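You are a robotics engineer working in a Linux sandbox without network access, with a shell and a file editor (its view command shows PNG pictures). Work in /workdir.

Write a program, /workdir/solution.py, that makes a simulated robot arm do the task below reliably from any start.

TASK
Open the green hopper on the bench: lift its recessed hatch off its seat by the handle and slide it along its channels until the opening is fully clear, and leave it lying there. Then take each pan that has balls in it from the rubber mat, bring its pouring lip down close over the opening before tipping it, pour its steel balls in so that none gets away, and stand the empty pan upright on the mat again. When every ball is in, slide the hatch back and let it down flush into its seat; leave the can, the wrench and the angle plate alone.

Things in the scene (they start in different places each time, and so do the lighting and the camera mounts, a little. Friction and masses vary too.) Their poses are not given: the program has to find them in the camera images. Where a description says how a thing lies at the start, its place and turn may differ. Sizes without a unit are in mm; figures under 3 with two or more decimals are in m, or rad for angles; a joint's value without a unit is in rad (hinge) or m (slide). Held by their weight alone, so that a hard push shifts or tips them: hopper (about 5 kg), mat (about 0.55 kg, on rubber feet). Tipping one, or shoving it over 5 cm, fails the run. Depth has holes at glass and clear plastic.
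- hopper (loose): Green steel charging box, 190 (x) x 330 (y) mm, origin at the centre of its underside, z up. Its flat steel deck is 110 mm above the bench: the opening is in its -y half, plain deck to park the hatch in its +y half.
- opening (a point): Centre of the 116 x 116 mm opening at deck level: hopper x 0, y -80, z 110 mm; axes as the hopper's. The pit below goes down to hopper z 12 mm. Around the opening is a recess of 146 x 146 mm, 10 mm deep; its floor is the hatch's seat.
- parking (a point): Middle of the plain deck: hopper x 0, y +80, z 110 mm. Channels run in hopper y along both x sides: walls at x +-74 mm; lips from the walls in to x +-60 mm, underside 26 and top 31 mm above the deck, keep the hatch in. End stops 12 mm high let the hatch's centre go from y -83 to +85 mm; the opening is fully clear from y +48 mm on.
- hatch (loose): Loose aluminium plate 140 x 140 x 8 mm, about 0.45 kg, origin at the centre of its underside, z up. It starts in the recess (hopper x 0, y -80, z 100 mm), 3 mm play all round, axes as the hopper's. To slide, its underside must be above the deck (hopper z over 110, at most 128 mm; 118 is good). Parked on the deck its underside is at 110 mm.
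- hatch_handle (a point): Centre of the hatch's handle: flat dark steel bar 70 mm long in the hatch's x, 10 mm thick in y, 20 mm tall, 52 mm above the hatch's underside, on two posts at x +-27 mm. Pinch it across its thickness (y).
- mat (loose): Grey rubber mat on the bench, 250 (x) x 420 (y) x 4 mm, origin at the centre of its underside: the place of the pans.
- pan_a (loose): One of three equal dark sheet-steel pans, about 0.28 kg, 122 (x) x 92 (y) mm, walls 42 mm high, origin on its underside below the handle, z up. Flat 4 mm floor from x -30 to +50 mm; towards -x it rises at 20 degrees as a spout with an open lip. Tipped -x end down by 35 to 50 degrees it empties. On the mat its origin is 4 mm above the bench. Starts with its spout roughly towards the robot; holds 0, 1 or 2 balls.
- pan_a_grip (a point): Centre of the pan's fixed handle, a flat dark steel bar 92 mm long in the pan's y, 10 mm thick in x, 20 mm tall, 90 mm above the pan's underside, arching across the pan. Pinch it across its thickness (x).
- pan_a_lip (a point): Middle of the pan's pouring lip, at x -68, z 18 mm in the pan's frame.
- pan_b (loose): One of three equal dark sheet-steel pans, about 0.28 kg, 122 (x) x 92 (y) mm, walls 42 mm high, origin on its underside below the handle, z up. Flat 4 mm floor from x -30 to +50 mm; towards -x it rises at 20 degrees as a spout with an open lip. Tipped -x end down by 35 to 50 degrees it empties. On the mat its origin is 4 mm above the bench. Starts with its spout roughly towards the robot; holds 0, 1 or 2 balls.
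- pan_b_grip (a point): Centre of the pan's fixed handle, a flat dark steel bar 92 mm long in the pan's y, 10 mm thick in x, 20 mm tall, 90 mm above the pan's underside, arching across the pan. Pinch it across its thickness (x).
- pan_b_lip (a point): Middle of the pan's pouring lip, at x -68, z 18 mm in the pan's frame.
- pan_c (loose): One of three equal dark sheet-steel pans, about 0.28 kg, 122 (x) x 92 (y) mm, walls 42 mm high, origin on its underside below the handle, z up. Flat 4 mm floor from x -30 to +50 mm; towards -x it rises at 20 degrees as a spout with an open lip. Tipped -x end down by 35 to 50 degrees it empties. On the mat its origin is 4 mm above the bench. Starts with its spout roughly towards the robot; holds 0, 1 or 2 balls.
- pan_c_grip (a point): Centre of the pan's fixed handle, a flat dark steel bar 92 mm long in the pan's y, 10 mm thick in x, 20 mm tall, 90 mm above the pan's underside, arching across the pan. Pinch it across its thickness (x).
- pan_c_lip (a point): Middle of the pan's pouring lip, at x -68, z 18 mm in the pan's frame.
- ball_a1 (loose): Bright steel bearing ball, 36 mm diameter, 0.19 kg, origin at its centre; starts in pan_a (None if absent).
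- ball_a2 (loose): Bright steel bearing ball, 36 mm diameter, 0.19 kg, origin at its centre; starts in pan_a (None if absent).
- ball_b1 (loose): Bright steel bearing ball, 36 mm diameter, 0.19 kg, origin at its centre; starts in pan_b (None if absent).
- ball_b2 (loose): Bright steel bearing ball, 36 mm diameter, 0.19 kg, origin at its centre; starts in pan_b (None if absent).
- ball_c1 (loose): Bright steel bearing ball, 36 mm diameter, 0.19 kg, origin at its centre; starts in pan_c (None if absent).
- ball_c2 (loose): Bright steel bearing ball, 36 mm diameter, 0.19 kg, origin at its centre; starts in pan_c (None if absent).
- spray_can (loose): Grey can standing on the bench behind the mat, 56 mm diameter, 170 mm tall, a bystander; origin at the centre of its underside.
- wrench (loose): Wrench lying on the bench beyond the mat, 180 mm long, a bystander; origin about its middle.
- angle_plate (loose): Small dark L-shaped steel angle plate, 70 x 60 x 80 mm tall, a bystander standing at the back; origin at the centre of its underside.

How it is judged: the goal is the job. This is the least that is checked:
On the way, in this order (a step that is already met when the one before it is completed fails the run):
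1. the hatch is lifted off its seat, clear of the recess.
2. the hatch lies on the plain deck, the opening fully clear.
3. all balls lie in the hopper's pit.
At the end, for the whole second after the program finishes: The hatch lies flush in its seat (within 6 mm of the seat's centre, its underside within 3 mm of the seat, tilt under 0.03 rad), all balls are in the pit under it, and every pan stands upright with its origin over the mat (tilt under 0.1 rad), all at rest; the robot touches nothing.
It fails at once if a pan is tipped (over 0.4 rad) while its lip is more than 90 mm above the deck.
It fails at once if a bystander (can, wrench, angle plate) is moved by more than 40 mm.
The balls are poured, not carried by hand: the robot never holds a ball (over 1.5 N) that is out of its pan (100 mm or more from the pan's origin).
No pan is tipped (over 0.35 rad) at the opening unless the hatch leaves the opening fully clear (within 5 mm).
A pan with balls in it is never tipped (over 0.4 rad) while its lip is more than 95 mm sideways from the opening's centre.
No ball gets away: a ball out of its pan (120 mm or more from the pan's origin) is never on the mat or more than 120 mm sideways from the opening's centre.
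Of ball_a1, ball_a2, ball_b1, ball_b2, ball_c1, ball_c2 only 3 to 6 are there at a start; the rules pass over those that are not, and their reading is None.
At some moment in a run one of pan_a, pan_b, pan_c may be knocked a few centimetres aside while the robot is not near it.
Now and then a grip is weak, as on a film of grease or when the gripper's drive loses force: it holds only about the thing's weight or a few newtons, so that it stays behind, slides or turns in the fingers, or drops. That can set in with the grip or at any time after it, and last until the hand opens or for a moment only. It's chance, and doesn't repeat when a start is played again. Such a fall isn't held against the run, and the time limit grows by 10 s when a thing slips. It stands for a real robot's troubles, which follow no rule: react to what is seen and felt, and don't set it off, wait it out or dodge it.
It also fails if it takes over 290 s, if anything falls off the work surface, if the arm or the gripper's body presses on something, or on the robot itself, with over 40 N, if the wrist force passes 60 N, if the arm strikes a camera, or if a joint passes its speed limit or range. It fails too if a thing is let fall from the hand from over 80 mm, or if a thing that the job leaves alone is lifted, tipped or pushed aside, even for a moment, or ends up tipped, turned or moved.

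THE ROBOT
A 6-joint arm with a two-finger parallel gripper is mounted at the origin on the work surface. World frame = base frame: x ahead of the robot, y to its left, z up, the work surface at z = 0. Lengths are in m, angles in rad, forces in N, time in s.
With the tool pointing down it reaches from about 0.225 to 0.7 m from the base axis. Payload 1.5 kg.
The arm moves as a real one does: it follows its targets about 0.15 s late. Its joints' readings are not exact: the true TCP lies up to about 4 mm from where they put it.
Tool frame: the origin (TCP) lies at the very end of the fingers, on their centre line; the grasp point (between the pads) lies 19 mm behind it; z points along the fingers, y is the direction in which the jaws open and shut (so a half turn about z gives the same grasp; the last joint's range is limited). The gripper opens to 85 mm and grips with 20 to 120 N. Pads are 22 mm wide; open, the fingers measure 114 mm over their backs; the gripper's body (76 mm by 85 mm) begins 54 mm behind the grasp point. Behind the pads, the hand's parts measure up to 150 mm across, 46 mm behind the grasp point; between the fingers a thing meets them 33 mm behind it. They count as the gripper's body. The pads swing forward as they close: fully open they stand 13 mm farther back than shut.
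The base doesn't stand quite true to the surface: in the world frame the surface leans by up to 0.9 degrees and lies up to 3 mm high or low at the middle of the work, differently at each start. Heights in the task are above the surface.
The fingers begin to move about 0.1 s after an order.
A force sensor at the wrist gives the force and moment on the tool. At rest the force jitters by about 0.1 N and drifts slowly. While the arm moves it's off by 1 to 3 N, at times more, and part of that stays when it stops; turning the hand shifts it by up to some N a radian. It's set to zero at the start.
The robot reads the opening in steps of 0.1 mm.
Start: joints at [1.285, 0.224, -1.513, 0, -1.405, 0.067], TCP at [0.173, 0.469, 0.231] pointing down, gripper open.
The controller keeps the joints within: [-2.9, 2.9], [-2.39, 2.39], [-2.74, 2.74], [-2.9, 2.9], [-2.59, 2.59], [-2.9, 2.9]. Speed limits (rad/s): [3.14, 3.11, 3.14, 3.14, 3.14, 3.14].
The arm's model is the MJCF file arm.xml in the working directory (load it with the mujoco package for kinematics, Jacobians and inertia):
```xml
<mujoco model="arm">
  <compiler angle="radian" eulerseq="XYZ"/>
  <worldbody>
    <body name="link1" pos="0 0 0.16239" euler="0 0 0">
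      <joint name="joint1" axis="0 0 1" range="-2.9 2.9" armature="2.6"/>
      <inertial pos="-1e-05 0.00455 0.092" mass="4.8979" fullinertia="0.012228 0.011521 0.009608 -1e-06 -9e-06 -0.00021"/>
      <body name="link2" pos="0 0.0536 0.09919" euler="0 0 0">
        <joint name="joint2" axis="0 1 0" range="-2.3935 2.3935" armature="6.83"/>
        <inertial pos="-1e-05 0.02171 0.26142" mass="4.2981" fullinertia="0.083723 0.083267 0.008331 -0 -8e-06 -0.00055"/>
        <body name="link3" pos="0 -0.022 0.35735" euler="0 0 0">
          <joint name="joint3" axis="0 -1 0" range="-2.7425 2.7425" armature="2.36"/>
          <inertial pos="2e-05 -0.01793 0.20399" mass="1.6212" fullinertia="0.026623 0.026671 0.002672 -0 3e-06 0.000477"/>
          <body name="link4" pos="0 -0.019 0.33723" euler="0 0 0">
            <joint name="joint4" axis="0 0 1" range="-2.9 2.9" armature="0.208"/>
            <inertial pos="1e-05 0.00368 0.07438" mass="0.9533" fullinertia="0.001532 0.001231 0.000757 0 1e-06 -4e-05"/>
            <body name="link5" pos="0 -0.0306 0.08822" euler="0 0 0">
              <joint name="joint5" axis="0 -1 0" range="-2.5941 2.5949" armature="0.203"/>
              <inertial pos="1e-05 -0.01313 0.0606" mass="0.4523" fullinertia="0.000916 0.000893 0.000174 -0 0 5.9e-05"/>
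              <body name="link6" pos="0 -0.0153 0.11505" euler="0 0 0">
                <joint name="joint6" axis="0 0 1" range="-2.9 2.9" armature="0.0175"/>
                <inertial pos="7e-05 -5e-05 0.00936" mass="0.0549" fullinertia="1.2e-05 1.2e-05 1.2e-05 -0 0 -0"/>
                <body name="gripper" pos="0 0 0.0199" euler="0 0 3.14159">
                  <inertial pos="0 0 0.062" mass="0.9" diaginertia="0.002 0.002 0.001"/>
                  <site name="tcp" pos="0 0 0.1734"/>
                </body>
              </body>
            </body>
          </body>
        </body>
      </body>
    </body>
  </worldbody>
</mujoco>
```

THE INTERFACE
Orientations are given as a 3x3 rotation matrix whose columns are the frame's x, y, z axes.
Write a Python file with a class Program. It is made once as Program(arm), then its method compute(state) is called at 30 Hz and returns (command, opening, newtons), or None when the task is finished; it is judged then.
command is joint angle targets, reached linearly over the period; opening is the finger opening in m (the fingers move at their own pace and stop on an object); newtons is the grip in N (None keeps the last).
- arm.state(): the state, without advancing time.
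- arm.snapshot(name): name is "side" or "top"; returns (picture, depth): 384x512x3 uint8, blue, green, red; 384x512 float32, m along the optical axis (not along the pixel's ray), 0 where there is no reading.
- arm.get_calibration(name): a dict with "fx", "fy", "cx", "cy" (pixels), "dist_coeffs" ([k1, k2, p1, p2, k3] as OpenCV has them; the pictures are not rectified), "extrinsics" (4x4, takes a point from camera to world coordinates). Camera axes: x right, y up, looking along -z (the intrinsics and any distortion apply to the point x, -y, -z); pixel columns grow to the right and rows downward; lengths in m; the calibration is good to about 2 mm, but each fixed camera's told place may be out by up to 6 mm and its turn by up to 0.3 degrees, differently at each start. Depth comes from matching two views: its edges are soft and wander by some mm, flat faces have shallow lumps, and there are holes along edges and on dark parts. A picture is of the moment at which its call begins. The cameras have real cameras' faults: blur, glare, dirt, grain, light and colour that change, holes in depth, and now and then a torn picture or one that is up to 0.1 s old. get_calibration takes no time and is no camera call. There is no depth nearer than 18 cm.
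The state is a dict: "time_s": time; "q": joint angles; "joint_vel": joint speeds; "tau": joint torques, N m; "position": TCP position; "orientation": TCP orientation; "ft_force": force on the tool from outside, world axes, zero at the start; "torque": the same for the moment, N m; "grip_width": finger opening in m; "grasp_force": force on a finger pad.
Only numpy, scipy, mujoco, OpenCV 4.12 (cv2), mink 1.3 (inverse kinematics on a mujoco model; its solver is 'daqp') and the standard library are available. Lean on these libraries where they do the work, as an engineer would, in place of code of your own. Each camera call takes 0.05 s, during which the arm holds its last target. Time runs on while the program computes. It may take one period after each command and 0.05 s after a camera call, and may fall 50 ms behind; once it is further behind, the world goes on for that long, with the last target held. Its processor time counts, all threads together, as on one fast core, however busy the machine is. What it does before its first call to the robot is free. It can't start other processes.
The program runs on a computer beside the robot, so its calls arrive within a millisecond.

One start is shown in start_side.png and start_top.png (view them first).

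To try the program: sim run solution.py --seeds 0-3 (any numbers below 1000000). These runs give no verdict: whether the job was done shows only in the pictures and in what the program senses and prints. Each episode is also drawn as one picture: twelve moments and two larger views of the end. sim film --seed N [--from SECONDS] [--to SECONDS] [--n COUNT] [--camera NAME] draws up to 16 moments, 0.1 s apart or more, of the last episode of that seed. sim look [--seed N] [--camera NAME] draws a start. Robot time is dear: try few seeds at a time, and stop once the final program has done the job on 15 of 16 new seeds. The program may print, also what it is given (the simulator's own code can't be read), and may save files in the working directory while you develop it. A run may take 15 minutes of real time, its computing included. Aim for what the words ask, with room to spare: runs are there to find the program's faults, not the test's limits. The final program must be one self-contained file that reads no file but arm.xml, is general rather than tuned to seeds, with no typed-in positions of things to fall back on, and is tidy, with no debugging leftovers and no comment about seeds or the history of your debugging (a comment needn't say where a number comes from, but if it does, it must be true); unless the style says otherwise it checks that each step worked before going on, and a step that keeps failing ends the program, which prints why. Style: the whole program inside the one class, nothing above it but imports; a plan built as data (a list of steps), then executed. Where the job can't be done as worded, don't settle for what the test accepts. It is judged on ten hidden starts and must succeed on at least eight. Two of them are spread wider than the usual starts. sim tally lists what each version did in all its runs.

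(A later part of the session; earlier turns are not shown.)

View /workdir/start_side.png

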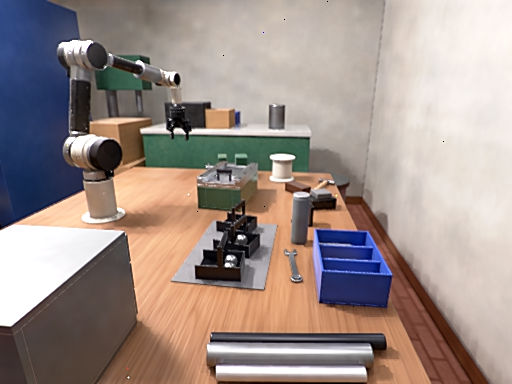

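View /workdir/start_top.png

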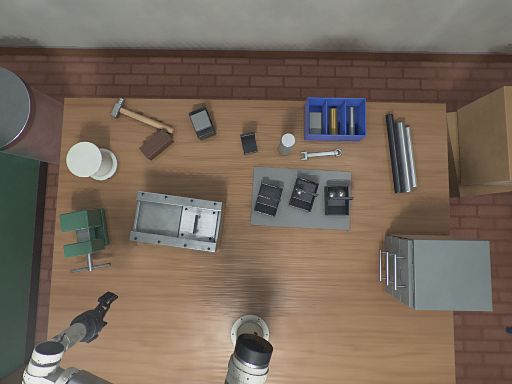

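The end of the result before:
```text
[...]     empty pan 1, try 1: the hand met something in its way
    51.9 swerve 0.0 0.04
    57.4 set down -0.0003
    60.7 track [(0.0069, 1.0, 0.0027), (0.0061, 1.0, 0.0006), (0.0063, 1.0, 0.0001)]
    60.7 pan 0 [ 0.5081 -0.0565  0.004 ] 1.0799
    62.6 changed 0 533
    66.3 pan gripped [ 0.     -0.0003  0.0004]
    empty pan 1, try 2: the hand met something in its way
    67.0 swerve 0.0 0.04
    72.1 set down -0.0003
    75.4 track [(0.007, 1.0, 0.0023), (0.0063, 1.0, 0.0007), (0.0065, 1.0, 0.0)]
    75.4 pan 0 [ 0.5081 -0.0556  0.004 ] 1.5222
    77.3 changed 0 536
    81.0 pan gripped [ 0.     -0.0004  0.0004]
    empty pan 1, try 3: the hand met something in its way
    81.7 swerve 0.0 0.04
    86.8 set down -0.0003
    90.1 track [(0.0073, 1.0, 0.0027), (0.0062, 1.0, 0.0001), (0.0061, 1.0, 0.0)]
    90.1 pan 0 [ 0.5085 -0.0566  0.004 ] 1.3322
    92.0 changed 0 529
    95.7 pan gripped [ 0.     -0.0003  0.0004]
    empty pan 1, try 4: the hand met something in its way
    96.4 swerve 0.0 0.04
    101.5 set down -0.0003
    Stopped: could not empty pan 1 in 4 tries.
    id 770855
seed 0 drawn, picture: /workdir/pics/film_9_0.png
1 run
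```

```bash
cd /workdir; python -c "import matplotlib; print('mpl')"; cat > lg.py <<'E'
import pickle,sys,numpy as np
L=pickle.load(open(f'data/r{sys.argv[1]}.pkl','rb'))['log']
for a in sys.argv[2:]:
    t0,t1,k=(list(map(float,a.split(':')))+[1])[:3]
    print('t | pos mm | goal-pos | F | T | w gf cmd')
    for r in L[(L[:,0]>=t0)&(L[:,0]<=t1)][::int(k)]:
        f=lambda v,p:' '.join(p%x for x in v)
        print('%.2f |'%r[0],f(r[1:4]*1e3,'%.1f'),'|',f((r[4:7]-r[1:4])*1e3,'%.1f'),'|',f(r[7:10],'%.1f'),'|',f(r[10:13],'%.2f'),'| %.1f %.0f %.0f'%(r[13]*1e3,r[14],r[15]*1e3))
E
python lg.py 770855 7.5:11:3 31.5:41:5 49:53:2
```

View /workdir/pics/film_9_0.png

```text
t | pos mm | goal-pos | F | T | w gf cmd
7.50 | 645.7 267.2 116.7 | -0.1 0.3 -1.7 | 0.0 -0.1 -0.0 | -0.02 0.02 -0.01 | 0.0 0 0
7.60 | 645.7 267.2 115.7 | -0.1 0.3 -1.7 | 0.0 0.2 -0.1 | -0.01 0.01 -0.01 | 0.0 0 0
7.70 | 645.7 267.2 114.7 | -0.1 0.3 -1.7 | -0.0 0.3 -0.1 | 0.00 -0.00 0.01 | 0.0 0 0
7.80 | 645.7 267.1 113.7 | -0.1 0.3 -1.7 | 0.2 0.5 -0.2 | 0.01 0.01 -0.02 | 0.0 0 0
7.90 | 645.7 267.1 112.7 | -0.1 0.3 -1.7 | -0.1 0.4 -0.0 | 0.01 0.00 -0.01 | 0.0 0 0
8.00 | 645.7 267.1 111.7 | -0.1 0.3 -1.7 | -0.2 0.2 0.0 | 0.00 0.01 0.01 | 0.0 0 0
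8.10 | 645.7 267.1 111.4 | -0.2 0.3 2.0 | -1.2 0.1 6.0 | -0.07 0.29 0.02 | 0.0 3 0
8.20 | 645.7 267.1 111.4 | -0.2 0.3 4.0 | -1.3 -0.2 5.9 | -0.08 0.29 0.00 | 0.0 3 0
8.30 | 645.7 267.1 111.4 | -0.2 0.3 4.0 | -1.3 -0.1 5.8 | -0.09 0.28 -0.01 | 0.0 3 0
8.40 | 645.7 267.1 111.4 | -0.2 0.3 4.0 | -1.4 -0.3 5.9 | -0.07 0.27 -0.01 | 0.0 3 0
8.50 | 645.7 267.1 111.4 | -0.2 0.3 4.3 | -1.2 -0.0 5.9 | -0.07 0.28 0.00 | 0.0 3 0
8.60 | 645.7 267.1 111.4 | -0.1 0.4 11.5 | 0.4 0.7 5.3 | 0.08 -0.08 0.01 | 0.0 3 0
8.70 | 644.3 266.5 112.3 | 1.2 1.0 17.9 | -0.3 -0.1 -0.3 | -0.01 0.02 -0.00 | 0.0 0 0
8.80 | 643.9 266.4 118.2 | 2.9 0.9 12.2 | 0.1 0.2 -0.4 | 0.01 0.02 0.00 | 0.0 0 0
8.90 | 645.5 267.2 125.2 | 11.3 -1.9 5.2 | -0.5 -0.3 -0.1 | -0.02 0.02 -0.01 | 0.0 0 0
9.00 | 650.0 268.9 132.9 | 19.0 -6.1 -2.5 | -1.2 -0.1 1.1 | 0.01 0.07 0.00 | 0.0 0 0
9.10 | 660.7 268.8 136.1 | 11.8 -6.6 -5.7 | -0.4 0.2 0.3 | -0.01 0.01 0.01 | 0.0 0 0
9.20 | 669.1 267.0 134.4 | 3.4 -4.9 -4.0 | 0.5 -0.4 -0.2 | -0.02 -0.04 -0.00 | 0.0 0 0
9.30 | 671.2 265.4 132.4 | 1.3 -3.3 -2.0 | -0.0 -0.0 -0.2 | -0.01 -0.00 -0.01 | 0.0 0 0
9.40 | 671.6 264.2 131.8 | 1.0 -2.1 -1.4 | -0.1 0.1 -0.1 | 0.00 0.00 -0.00 | 0.0 0 0
9.50 | 672.0 263.4 131.7 | 0.5 -1.3 -1.3 | -0.3 0.1 -0.3 | -0.01 0.01 -0.01 | 0.0 0 0
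9.60 | 672.3 262.9 131.3 | 0.9 -0.9 -0.9 | -0.1 -0.1 0.1 | -0.00 0.02 0.00 | 0.0 0 0
9.70 | 672.6 262.5 130.9 | 1.6 -0.7 -0.5 | -0.3 -0.2 -0.0 | -0.01 0.01 0.01 | 0.0 0 0
9.80 | 673.5 262.2 130.8 | 1.7 -0.6 -0.4 | -0.2 0.0 -0.1 | -0.02 0.01 0.01 | 0.0 0 0
9.90 | 674.5 261.9 130.6 | 1.7 -0.5 -0.2 | -0.4 0.1 0.0 | -0.00 0.02 -0.00 | 0.0 0 0
10.00 | 675.5 261.6 130.4 | 1.7 -0.4 -0.0 | -0.3 -0.1 -0.0 | -0.02 0.01 0.01 | 0.0 0 0
10.10 | 676.4 261.4 130.4 | 1.7 -0.4 0.0 | -0.3 0.1 0.2 | 0.01 0.02 -0.01 | 0.0 0 0
10.20 | 677.4 261.2 130.4 | 1.7 -0.4 0.0 | -0.3 0.1 -0.1 | -0.00 -0.00 0.00 | 0.0 0 0
10.30 | 678.4 261.0 130.4 | 1.7 -0.4 0.0 | -0.1 -0.2 0.1 | 0.00 0.01 -0.01 | 0.0 0 0
10.40 | 679.4 260.8 130.4 | 1.7 -0.4 0.0 | -0.3 0.2 0.0 | 0.01 0.01 -0.00 | 0.0 0 0
10.50 | 680.3 260.6 130.4 | 1.7 -0.4 0.0 | -0.2 0.3 0.1 | -0.01 0.01 -0.02 | 0.0 0 0
10.60 | 681.3 260.4 130.4 | 1.7 -0.4 0.0 | 0.0 0.2 0.2 | 0.01 0.01 0.01 | 0.0 0 0
10.70 | 682.3 260.2 130.4 | 1.7 -0.4 0.0 | 0.1 0.1 0.2 | 0.01 0.01 -0.00 | 0.0 0 0
10.80 | 683.3 260.0 130.4 | 1.7 -0.4 0.0 | -0.4 0.0 0.0 | 0.01 0.03 -0.01 | 0.0 0 0
10.90 | 684.3 259.8 130.4 | 1.7 -0.4 0.0 | -0.1 0.3 0.2 | 0.01 0.02 -0.01 | 0.0 0 0
11.00 | 685.3 259.6 130.4 | 1.7 -0.4 0.0 | 0.0 0.2 -0.4 | 0.01 0.01 -0.00 | 0.0 0 0
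t | pos mm | goal-pos | F | T | w gf cmd
31.50 | 619.8 140.0 137.3 | 0.2 0.0 -5.9 | 0.2 -0.5 -0.1 | -0.03 -0.01 -0.02 | 45.0 0 45
31.67 | 619.9 140.0 131.9 | 0.1 0.0 -0.9 | 0.5 -0.6 -0.1 | -0.03 -0.02 0.00 | 45.0 0 45
31.83 | 620.1 140.1 131.3 | -0.1 -0.0 -0.3 | 0.6 -0.5 0.1 | -0.02 -0.02 -0.01 | 45.0 0 45
32.00 | 620.1 140.1 131.2 | -0.1 -0.0 -0.2 | 0.7 -0.6 0.1 | -0.02 -0.03 -0.00 | 45.0 0 45
32.17 | 620.0 140.0 131.2 | -0.1 -0.0 -0.2 | 0.7 -0.5 0.1 | -0.03 -0.03 -0.01 | 41.5 0 30
32.33 | 620.0 140.0 131.1 | -0.0 -0.0 -0.1 | 0.6 -0.6 0.2 | -0.03 -0.02 -0.01 | 30.0 0 29
32.50 | 620.0 140.0 131.1 | -0.0 -0.0 -0.1 | 0.5 -0.4 0.2 | -0.02 -0.02 -0.01 | 28.4 0 25
32.67 | 620.0 140.0 131.1 | -0.0 -0.0 -0.1 | 0.8 -0.6 0.1 | -0.02 -0.02 -0.01 | 24.3 0 21
32.83 | 620.0 140.0 131.1 | -0.0 -0.0 -0.1 | 0.6 -0.6 0.1 | -0.03 -0.02 -0.01 | 20.2 0 17
33.00 | 620.0 140.0 131.1 | -0.0 -0.0 -0.1 | 0.6 -0.7 0.4 | -0.03 -0.02 -0.01 | 16.0 0 13
33.17 | 620.0 140.2 130.8 | -0.0 -0.1 0.2 | 1.4 1.2 1.5 | 0.26 -0.08 -0.01 | 11.9 1 8
33.33 | 620.0 140.3 130.8 | 0.0 -0.2 0.2 | -1.6 0.1 8.2 | -0.10 0.40 0.04 | 9.1 66 0
33.50 | 620.0 140.3 130.9 | -0.0 -0.2 0.1 | -1.5 0.8 9.6 | 0.04 0.41 0.01 | 8.9 79 0
33.67 | 620.0 140.3 130.9 | -0.0 -0.2 0.1 | -1.5 0.6 9.5 | 0.05 0.39 0.01 | 8.9 79 0
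33.83 | 620.0 140.3 130.9 | -0.0 -0.2 0.1 | -1.5 0.8 9.3 | 0.05 0.44 0.01 | 8.9 79 0
34.00 | 620.0 140.3 130.9 | -0.0 -0.2 0.1 | -0.8 0.7 8.6 | 0.02 0.31 0.02 | 8.9 79 0
34.17 | 620.0 140.3 130.8 | -0.0 -0.2 0.2 | 1.4 0.8 2.5 | 0.02 -0.11 0.02 | 9.4 40 0
34.33 | 620.0 140.3 130.8 | -0.0 -0.2 0.3 | 1.5 1.0 2.6 | 0.03 -0.11 -0.00 | 9.4 40 0
34.50 | 620.0 140.3 130.8 | -0.0 -0.2 2.3 | 1.5 0.9 2.8 | 0.01 -0.12 0.01 | 9.4 40 0
34.67 | 620.0 140.3 130.8 | -0.0 -0.1 7.3 | 1.1 0.9 6.7 | -0.02 -0.01 0.01 | 8.8 81 0
34.83 | 617.9 139.7 131.3 | 2.1 0.5 12.9 | 0.7 -0.4 -3.7 | -0.08 -0.06 0.01 | 8.8 80 0
35.00 | 618.3 139.9 138.3 | 1.7 0.4 9.8 | 0.5 -0.8 -5.0 | -0.04 -0.02 -0.00 | 8.8 80 0
35.17 | 619.7 140.4 146.2 | 0.3 -0.0 2.8 | 0.4 -0.5 -4.4 | -0.03 -0.00 0.00 | 8.8 80 0
35.33 | 619.7 140.4 148.1 | 0.2 -0.1 0.9 | 0.2 -0.7 -4.4 | -0.03 -0.01 -0.01 | 8.8 80 0
35.50 | 619.8 140.4 148.6 | 0.2 -0.1 0.4 | 0.5 -0.8 -4.4 | -0.04 -0.00 -0.02 | 8.8 80 0
35.67 | 619.9 140.5 148.8 | 0.1 -0.1 0.2 | 0.4 -0.9 -4.4 | -0.03 0.00 -0.01 | 8.8 80 0
35.83 | 620.0 140.5 149.0 | 0.2 0.7 0.0 | 0.3 -0.7 -4.6 | -0.05 0.01 0.00 | 8.8 80 0
36.00 | 620.4 140.7 149.7 | 0.3 3.2 -0.7 | 0.5 -1.2 -4.1 | -0.09 -0.00 -0.00 | 8.8 80 0
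36.17 | 621.3 143.7 151.7 | 0.4 5.2 -2.7 | 0.7 -0.7 -4.4 | -0.04 -0.00 0.00 | 8.8 80 0
36.33 | 622.4 149.0 152.1 | 0.9 7.3 -3.1 | 0.4 -0.8 -4.3 | -0.05 0.01 -0.02 | 8.8 80 0
36.50 | 623.4 156.6 149.9 | 1.9 9.9 -0.9 | 0.6 -0.8 -4.6 | -0.04 0.02 -0.01 | 8.8 80 0
36.67 | 625.4 166.6 149.4 | 2.4 12.1 -0.4 | 0.5 -0.8 -4.8 | -0.04 -0.01 -0.01 | 8.8 80 0
36.83 | 627.8 178.9 149.2 | 2.8 13.8 -0.2 | 0.6 -0.7 -4.1 | -0.03 -0.01 0.01 | 8.8 80 0
37.00 | 630.6 192.7 149.1 | 3.0 14.8 -0.1 | 1.0 -0.7 -4.3 | -0.05 0.00 0.00 | 8.8 80 0
37.17 | 633.6 207.7 149.0 | 3.1 15.2 -0.0 | 0.3 -0.9 -4.6 | -0.03 -0.00 -0.01 | 8.8 80 0
37.33 | 636.6 222.9 149.0 | 3.0 14.8 0.0 | 0.9 -0.5 -4.3 | -0.04 -0.02 -0.00 | 8.8 80 0
37.50 | 639.7 237.4 149.0 | 2.7 13.9 0.0 | 0.8 -1.3 -4.7 | -0.04 -0.01 0.01 | 8.8 80 0
37.67 | 642.4 251.0 149.0 | 2.4 12.2 0.0 | 0.4 -0.8 -4.2 | -0.03 -0.00 -0.01 | 8.8 80 0
37.83 | 644.8 262.8 148.9 | 1.9 9.9 0.1 | 0.5 -0.3 -4.4 | -0.02 -0.01 -0.01 | 8.8 80 0
38.00 | 646.7 272.4 148.9 | 1.5 7.4 0.1 | 0.7 -0.3 -4.5 | -0.02 -0.00 0.01 | 8.8 80 0
38.17 | 648.1 279.4 148.9 | 1.0 4.8 0.1 | 0.5 -0.7 -4.2 | -0.04 -0.02 -0.00 | 8.8 80 0
38.33 | 649.0 284.0 148.9 | 0.5 2.5 0.1 | 1.1 -0.4 -4.6 | -0.00 -0.02 0.01 | 8.8 80 0
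38.50 | 649.5 286.2 148.9 | 0.2 0.8 0.1 | 0.7 -0.6 -4.4 | -0.02 -0.00 -0.01 | 8.8 80 0
38.67 | 649.6 286.9 149.0 | 0.0 0.2 0.0 | 0.4 -0.6 -4.6 | -0.04 -0.01 -0.01 | 8.8 80 0
38.83 | 649.6 287.0 149.0 | 0.0 0.1 -0.0 | 0.6 -0.6 -4.5 | -0.05 -0.01 0.00 | 8.8 80 0
39.00 | 649.7 287.0 149.0 | 0.0 0.0 -0.0 | 0.4 -0.7 -4.6 | -0.04 -0.00 -0.01 | 8.8 80 0
39.17 | 649.6 287.1 149.0 | 0.0 0.0 -1.6 | 0.4 -0.3 -4.6 | -0.03 -0.01 -0.00 | 8.8 80 0
39.33 | 649.6 287.0 148.6 | 0.1 0.0 -3.0 | 0.4 -0.3 -4.4 | -0.03 -0.01 0.00 | 8.8 80 0
39.50 | 650.3 287.4 148.2 | -0.7 -0.4 -4.2 | 0.5 -0.3 -4.1 | -0.02 -0.04 -0.01 | 8.8 80 0
39.67 | 649.9 287.2 145.1 | -0.2 -0.1 -2.8 | 0.2 -0.6 -4.3 | -0.04 -0.00 -0.00 | 8.8 80 0
39.83 | 649.7 287.1 142.7 | -0.1 -0.1 -2.1 | 0.8 -0.4 -4.4 | -0.02 -0.01 -0.01 | 8.8 80 0
40.00 | 649.7 287.1 140.9 | -0.0 -0.0 -1.9 | 0.9 0.2 -2.7 | -0.07 -0.05 -0.00 | 8.8 80 0
40.17 | 649.9 287.2 140.6 | -0.2 -0.1 0.0 | -1.7 -0.1 6.9 | -0.18 0.44 -0.03 | 8.8 81 45
40.33 | 649.9 287.1 140.4 | -0.2 -0.1 0.2 | 0.6 -0.7 -0.8 | -0.04 -0.00 -0.01 | 22.1 0 45
40.50 | 649.9 287.2 140.5 | -0.2 -0.1 0.2 | 0.4 -0.3 0.1 | -0.01 -0.01 -0.00 | 44.7 0 45
40.67 | 649.9 287.2 140.5 | -0.2 -0.1 0.2 | 0.5 -0.2 0.1 | -0.02 -0.01 -0.01 | 45.0 0 45
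40.83 | 649.9 287.2 140.5 | -0.2 -0.1 0.3 | 0.5 -0.2 -0.1 | -0.03 -0.00 -0.01 | 45.0 0 45
41.00 | 649.8 287.1 140.5 | -0.1 -0.1 16.7 | 0.8 -0.0 -0.0 | -0.01 -0.05 0.00 | 45.0 0 45
t | pos mm | goal-pos | F | T | w gf cmd
49.02 | 512.2 -56.6 73.3 | -0.0 0.2 -0.3 | 0.2 0.3 0.0 | -0.00 0.01 0.00 | 70.0 0 70
49.09 | 512.3 -56.4 73.3 | -0.1 -0.0 -0.3 | -0.2 0.2 0.2 | 0.00 0.01 0.00 | 70.0 0 70
49.16 | 512.4 -56.4 73.3 | -0.2 -0.1 -0.3 | -0.3 0.2 0.1 | 0.02 0.01 0.00 | 70.0 0 70
49.23 | 512.4 -56.4 73.2 | -0.2 -0.1 -0.2 | -0.2 0.3 0.2 | -0.01 0.00 -0.00 | 70.0 0 70
49.29 | 512.3 -56.4 73.2 | -0.1 -0.1 -0.2 | -0.2 0.2 0.2 | 0.00 0.02 -0.00 | 70.0 0 30
49.36 | 512.3 -56.4 73.2 | -0.1 -0.1 -0.2 | -0.2 0.3 0.3 | 0.02 0.02 0.00 | 70.0 0 30
49.42 | 512.3 -56.4 73.2 | -0.1 -0.1 -0.2 | -0.3 0.1 0.1 | -0.00 0.03 -0.01 | 66.5 0 30
49.49 | 512.3 -56.4 73.2 | -0.1 -0.1 -0.2 | -0.2 0.1 0.3 | -0.00 0.02 0.01 | 57.0 0 30
49.56 | 512.3 -56.4 73.2 | -0.1 -0.1 -0.2 | -0.2 0.2 0.2 | 0.00 0.02 0.01 | 47.0 0 30
49.62 | 512.3 -56.4 73.2 | -0.1 -0.1 -0.2 | -0.0 0.2 -0.1 | -0.00 0.01 -0.01 | 36.8 0 28
49.69 | 512.3 -56.4 73.2 | -0.1 -0.1 -0.2 | -0.0 0.1 0.2 | -0.00 0.02 0.01 | 30.2 0 27
49.76 | 512.3 -56.4 73.2 | -0.1 -0.1 -0.2 | -0.2 0.2 0.3 | -0.00 0.01 -0.00 | 28.4 0 25
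49.83 | 512.3 -56.4 73.2 | -0.1 -0.1 -0.2 | -0.2 0.1 0.5 | 0.01 0.02 0.00 | 26.8 0 23
49.89 | 512.3 -56.4 73.2 | -0.1 -0.1 -0.2 | -0.1 0.2 0.4 | 0.01 0.01 -0.01 | 25.1 0 22
49.96 | 512.2 -56.4 73.0 | -0.0 -0.1 0.0 | -0.1 0.4 0.1 | 0.01 0.01 -0.00 | 23.5 0 20
50.02 | 512.1 -56.4 72.7 | 0.1 -0.1 0.3 | -0.1 0.5 0.2 | 0.00 0.01 -0.00 | 21.8 0 18
50.09 | 512.1 -56.4 72.7 | 0.1 -0.1 0.3 | 0.0 0.3 -0.0 | 0.01 -0.01 0.00 | 20.2 0 17
50.16 | 512.1 -56.4 72.7 | 0.1 -0.1 0.3 | -0.0 0.3 0.1 | 0.00 0.01 -0.00 | 18.5 0 15
50.23 | 512.1 -56.4 72.7 | 0.1 -0.1 0.3 | -0.1 0.1 0.2 | 0.02 0.03 0.00 | 16.8 0 13
50.29 | 512.0 -56.3 72.6 | 0.2 -0.1 0.4 | -1.6 1.1 1.8 | 0.21 0.29 0.02 | 15.2 1 12
50.36 | 511.9 -56.3 72.5 | 0.3 -0.1 0.5 | -1.5 0.9 1.9 | 0.21 0.28 0.01 | 13.6 1 10
50.42 | 511.9 -56.4 72.5 | 0.3 -0.1 0.5 | -1.6 1.0 1.4 | 0.19 0.26 0.02 | 11.9 1 8
50.49 | 511.9 -56.3 72.5 | 0.3 -0.1 0.5 | -1.4 1.1 1.3 | 0.19 0.24 0.02 | 10.2 1 7
50.56 | 512.0 -56.4 72.6 | 0.2 -0.1 0.4 | -0.5 1.1 5.4 | 0.23 0.28 -0.06 | 9.4 43 0
50.62 | 512.0 -56.4 72.7 | 0.2 -0.1 0.3 | -2.0 1.5 9.7 | 0.27 0.53 -0.06 | 8.9 78 0
50.69 | 512.0 -56.4 72.7 | 0.2 -0.1 0.3 | -1.8 1.3 9.5 | 0.26 0.55 -0.08 | 8.9 78 0
50.76 | 512.0 -56.4 72.7 | 0.1 -0.0 0.3 | -2.0 1.4 9.6 | 0.27 0.55 -0.06 | 8.9 78 0
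50.83 | 512.0 -56.4 72.7 | 0.1 -0.0 0.3 | -1.7 1.2 9.5 | 0.25 0.53 -0.08 | 8.9 78 0
50.89 | 512.0 -56.4 72.7 | 0.0 -0.0 0.3 | -2.0 1.2 9.5 | 0.25 0.54 -0.06 | 8.9 78 0
50.96 | 512.0 -56.4 72.7 | 0.0 -0.0 0.3 | -2.1 1.3 9.7 | 0.25 0.53 -0.06 | 8.9 78 0
51.02 | 512.0 -56.4 72.7 | -0.0 0.0 0.3 | -2.0 1.2 9.5 | 0.24 0.54 -0.07 | 8.9 78 0
51.09 | 512.0 -56.4 72.7 | -0.1 0.0 0.3 | -1.8 1.2 9.2 | 0.27 0.52 -0.07 | 8.9 78 0
51.16 | 512.0 -56.4 72.7 | -0.1 0.0 0.3 | -2.0 1.3 9.6 | 0.25 0.54 -0.08 | 8.9 78 0
51.23 | 512.0 -56.4 72.7 | -0.1 0.0 0.3 | -1.9 1.2 9.5 | 0.26 0.53 -0.08 | 8.9 78 0
51.29 | 512.0 -56.4 72.7 | -0.1 0.0 0.3 | -2.0 1.4 9.7 | 0.25 0.54 -0.07 | 8.9 78 0
51.36 | 512.0 -56.4 72.7 | -0.1 0.0 0.3 | -2.0 1.2 9.5 | 0.24 0.54 -0.08 | 8.9 78 0
51.42 | 512.0 -56.4 72.7 | -0.1 0.0 0.3 | -2.1 1.3 9.4 | 0.26 0.55 -0.08 | 8.9 78 0
51.49 | 512.0 -56.4 72.7 | -0.1 0.0 0.3 | -1.9 1.4 9.6 | 0.24 0.53 -0.07 | 8.9 78 0
51.56 | 512.0 -56.4 72.7 | -0.1 0.0 0.4 | -2.0 1.3 9.5 | 0.25 0.54 -0.08 | 8.9 78 0
51.62 | 512.0 -56.4 72.7 | -0.1 0.0 1.6 | -1.9 1.1 9.6 | 0.26 0.53 -0.07 | 8.9 78 0
51.69 | 512.0 -56.4 72.7 | -0.1 0.0 4.5 | -2.0 1.3 9.6 | 0.27 0.55 -0.07 | 8.9 78 0
51.76 | 512.0 -56.4 72.7 | -0.1 0.0 8.2 | -2.1 1.4 9.4 | 0.26 0.54 -0.06 | 8.9 78 0
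51.83 | 511.9 -56.4 72.7 | -0.0 0.0 11.1 | 1.8 0.8 5.1 | 0.15 -0.10 -0.08 | 8.9 78 0
51.89 | 510.6 -56.2 73.2 | 0.0 0.0 0.0 | -0.3 0.2 -6.4 | -0.02 0.06 0.00 | 8.9 78 0
51.96 | 508.7 -56.1 74.7 | 1.8 -0.1 -1.3 | -1.5 -0.1 -5.2 | -0.01 0.21 0.02 | 8.9 78 0
52.02 | 508.8 -56.1 74.7 | 1.9 -0.2 -0.1 | -0.1 0.1 -6.0 | -0.02 0.03 -0.00 | 8.9 78 0
52.09 | 508.8 -56.1 74.7 | 1.9 -0.2 2.9 | -0.2 0.2 -6.1 | -0.01 0.04 -0.01 | 8.9 78 0
52.16 | 508.7 -56.1 74.7 | 2.1 -0.3 8.1 | -0.2 0.1 -6.3 | 0.01 0.05 0.01 | 8.9 78 0
52.23 | 508.9 -56.1 74.9 | 2.2 -0.3 15.5 | -0.5 0.5 -7.8 | -0.01 0.09 0.00 | 8.9 78 0
52.29 | 508.8 -56.0 77.2 | 2.6 -0.5 23.0 | -0.3 -0.4 -7.4 | -0.07 0.08 -0.00 | 8.9 78 0
52.36 | 508.8 -55.5 83.3 | 3.0 -1.2 28.6 | -0.8 0.2 -7.8 | 0.00 0.12 0.02 | 8.9 78 0
52.42 | 510.0 -55.2 92.6 | 2.2 -1.6 32.8 | -0.1 -0.4 -6.2 | -0.03 0.04 -0.02 | 8.9 78 0
52.49 | 510.9 -54.8 103.5 | 1.8 -2.2 36.3 | 0.1 -0.0 -6.3 | 0.00 0.04 0.01 | 8.9 78 0
52.56 | 511.5 -54.2 115.8 | 1.7 -2.9 38.9 | 0.2 -0.6 -6.3 | -0.01 0.05 -0.00 | 8.9 78 0
52.62 | 512.2 -53.9 129.4 | 1.4 -3.4 40.0 | -0.1 0.2 -6.1 | 0.01 0.05 -0.00 | 8.9 78 0
52.69 | 512.9 -53.9 143.9 | 1.2 -3.5 39.6 | 0.2 0.5 -6.4 | -0.01 0.05 0.01 | 8.9 78 0
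52.76 | 513.6 -54.1 158.5 | 0.8 -3.5 37.6 | 0.1 0.9 -6.3 | -0.02 0.03 -0.00 | 8.9 78 0
52.83 | 514.4 -54.3 172.8 | 0.4 -3.4 34.1 | 0.4 -0.2 -6.0 | -0.03 -0.01 0.01 | 8.9 78 0
52.89 | 515.0 -54.4 186.1 | 0.0 -3.3 29.6 | -0.0 -0.5 -4.8 | -0.04 -0.00 0.01 | 8.9 78 0
52.96 | 515.5 -54.6 197.9 | -0.2 -3.3 24.2 | -0.1 -0.2 -4.7 | -0.02 0.02 -0.02 | 8.9 78 0
Traceback (most recent call last):
  File "<string>", line 1, in <module>
    import matplotlib; print('mpl')
    ^^^^^^^^^^^^^^^^^
ModuleNotFoundError: No module named 'matplotlib'
```

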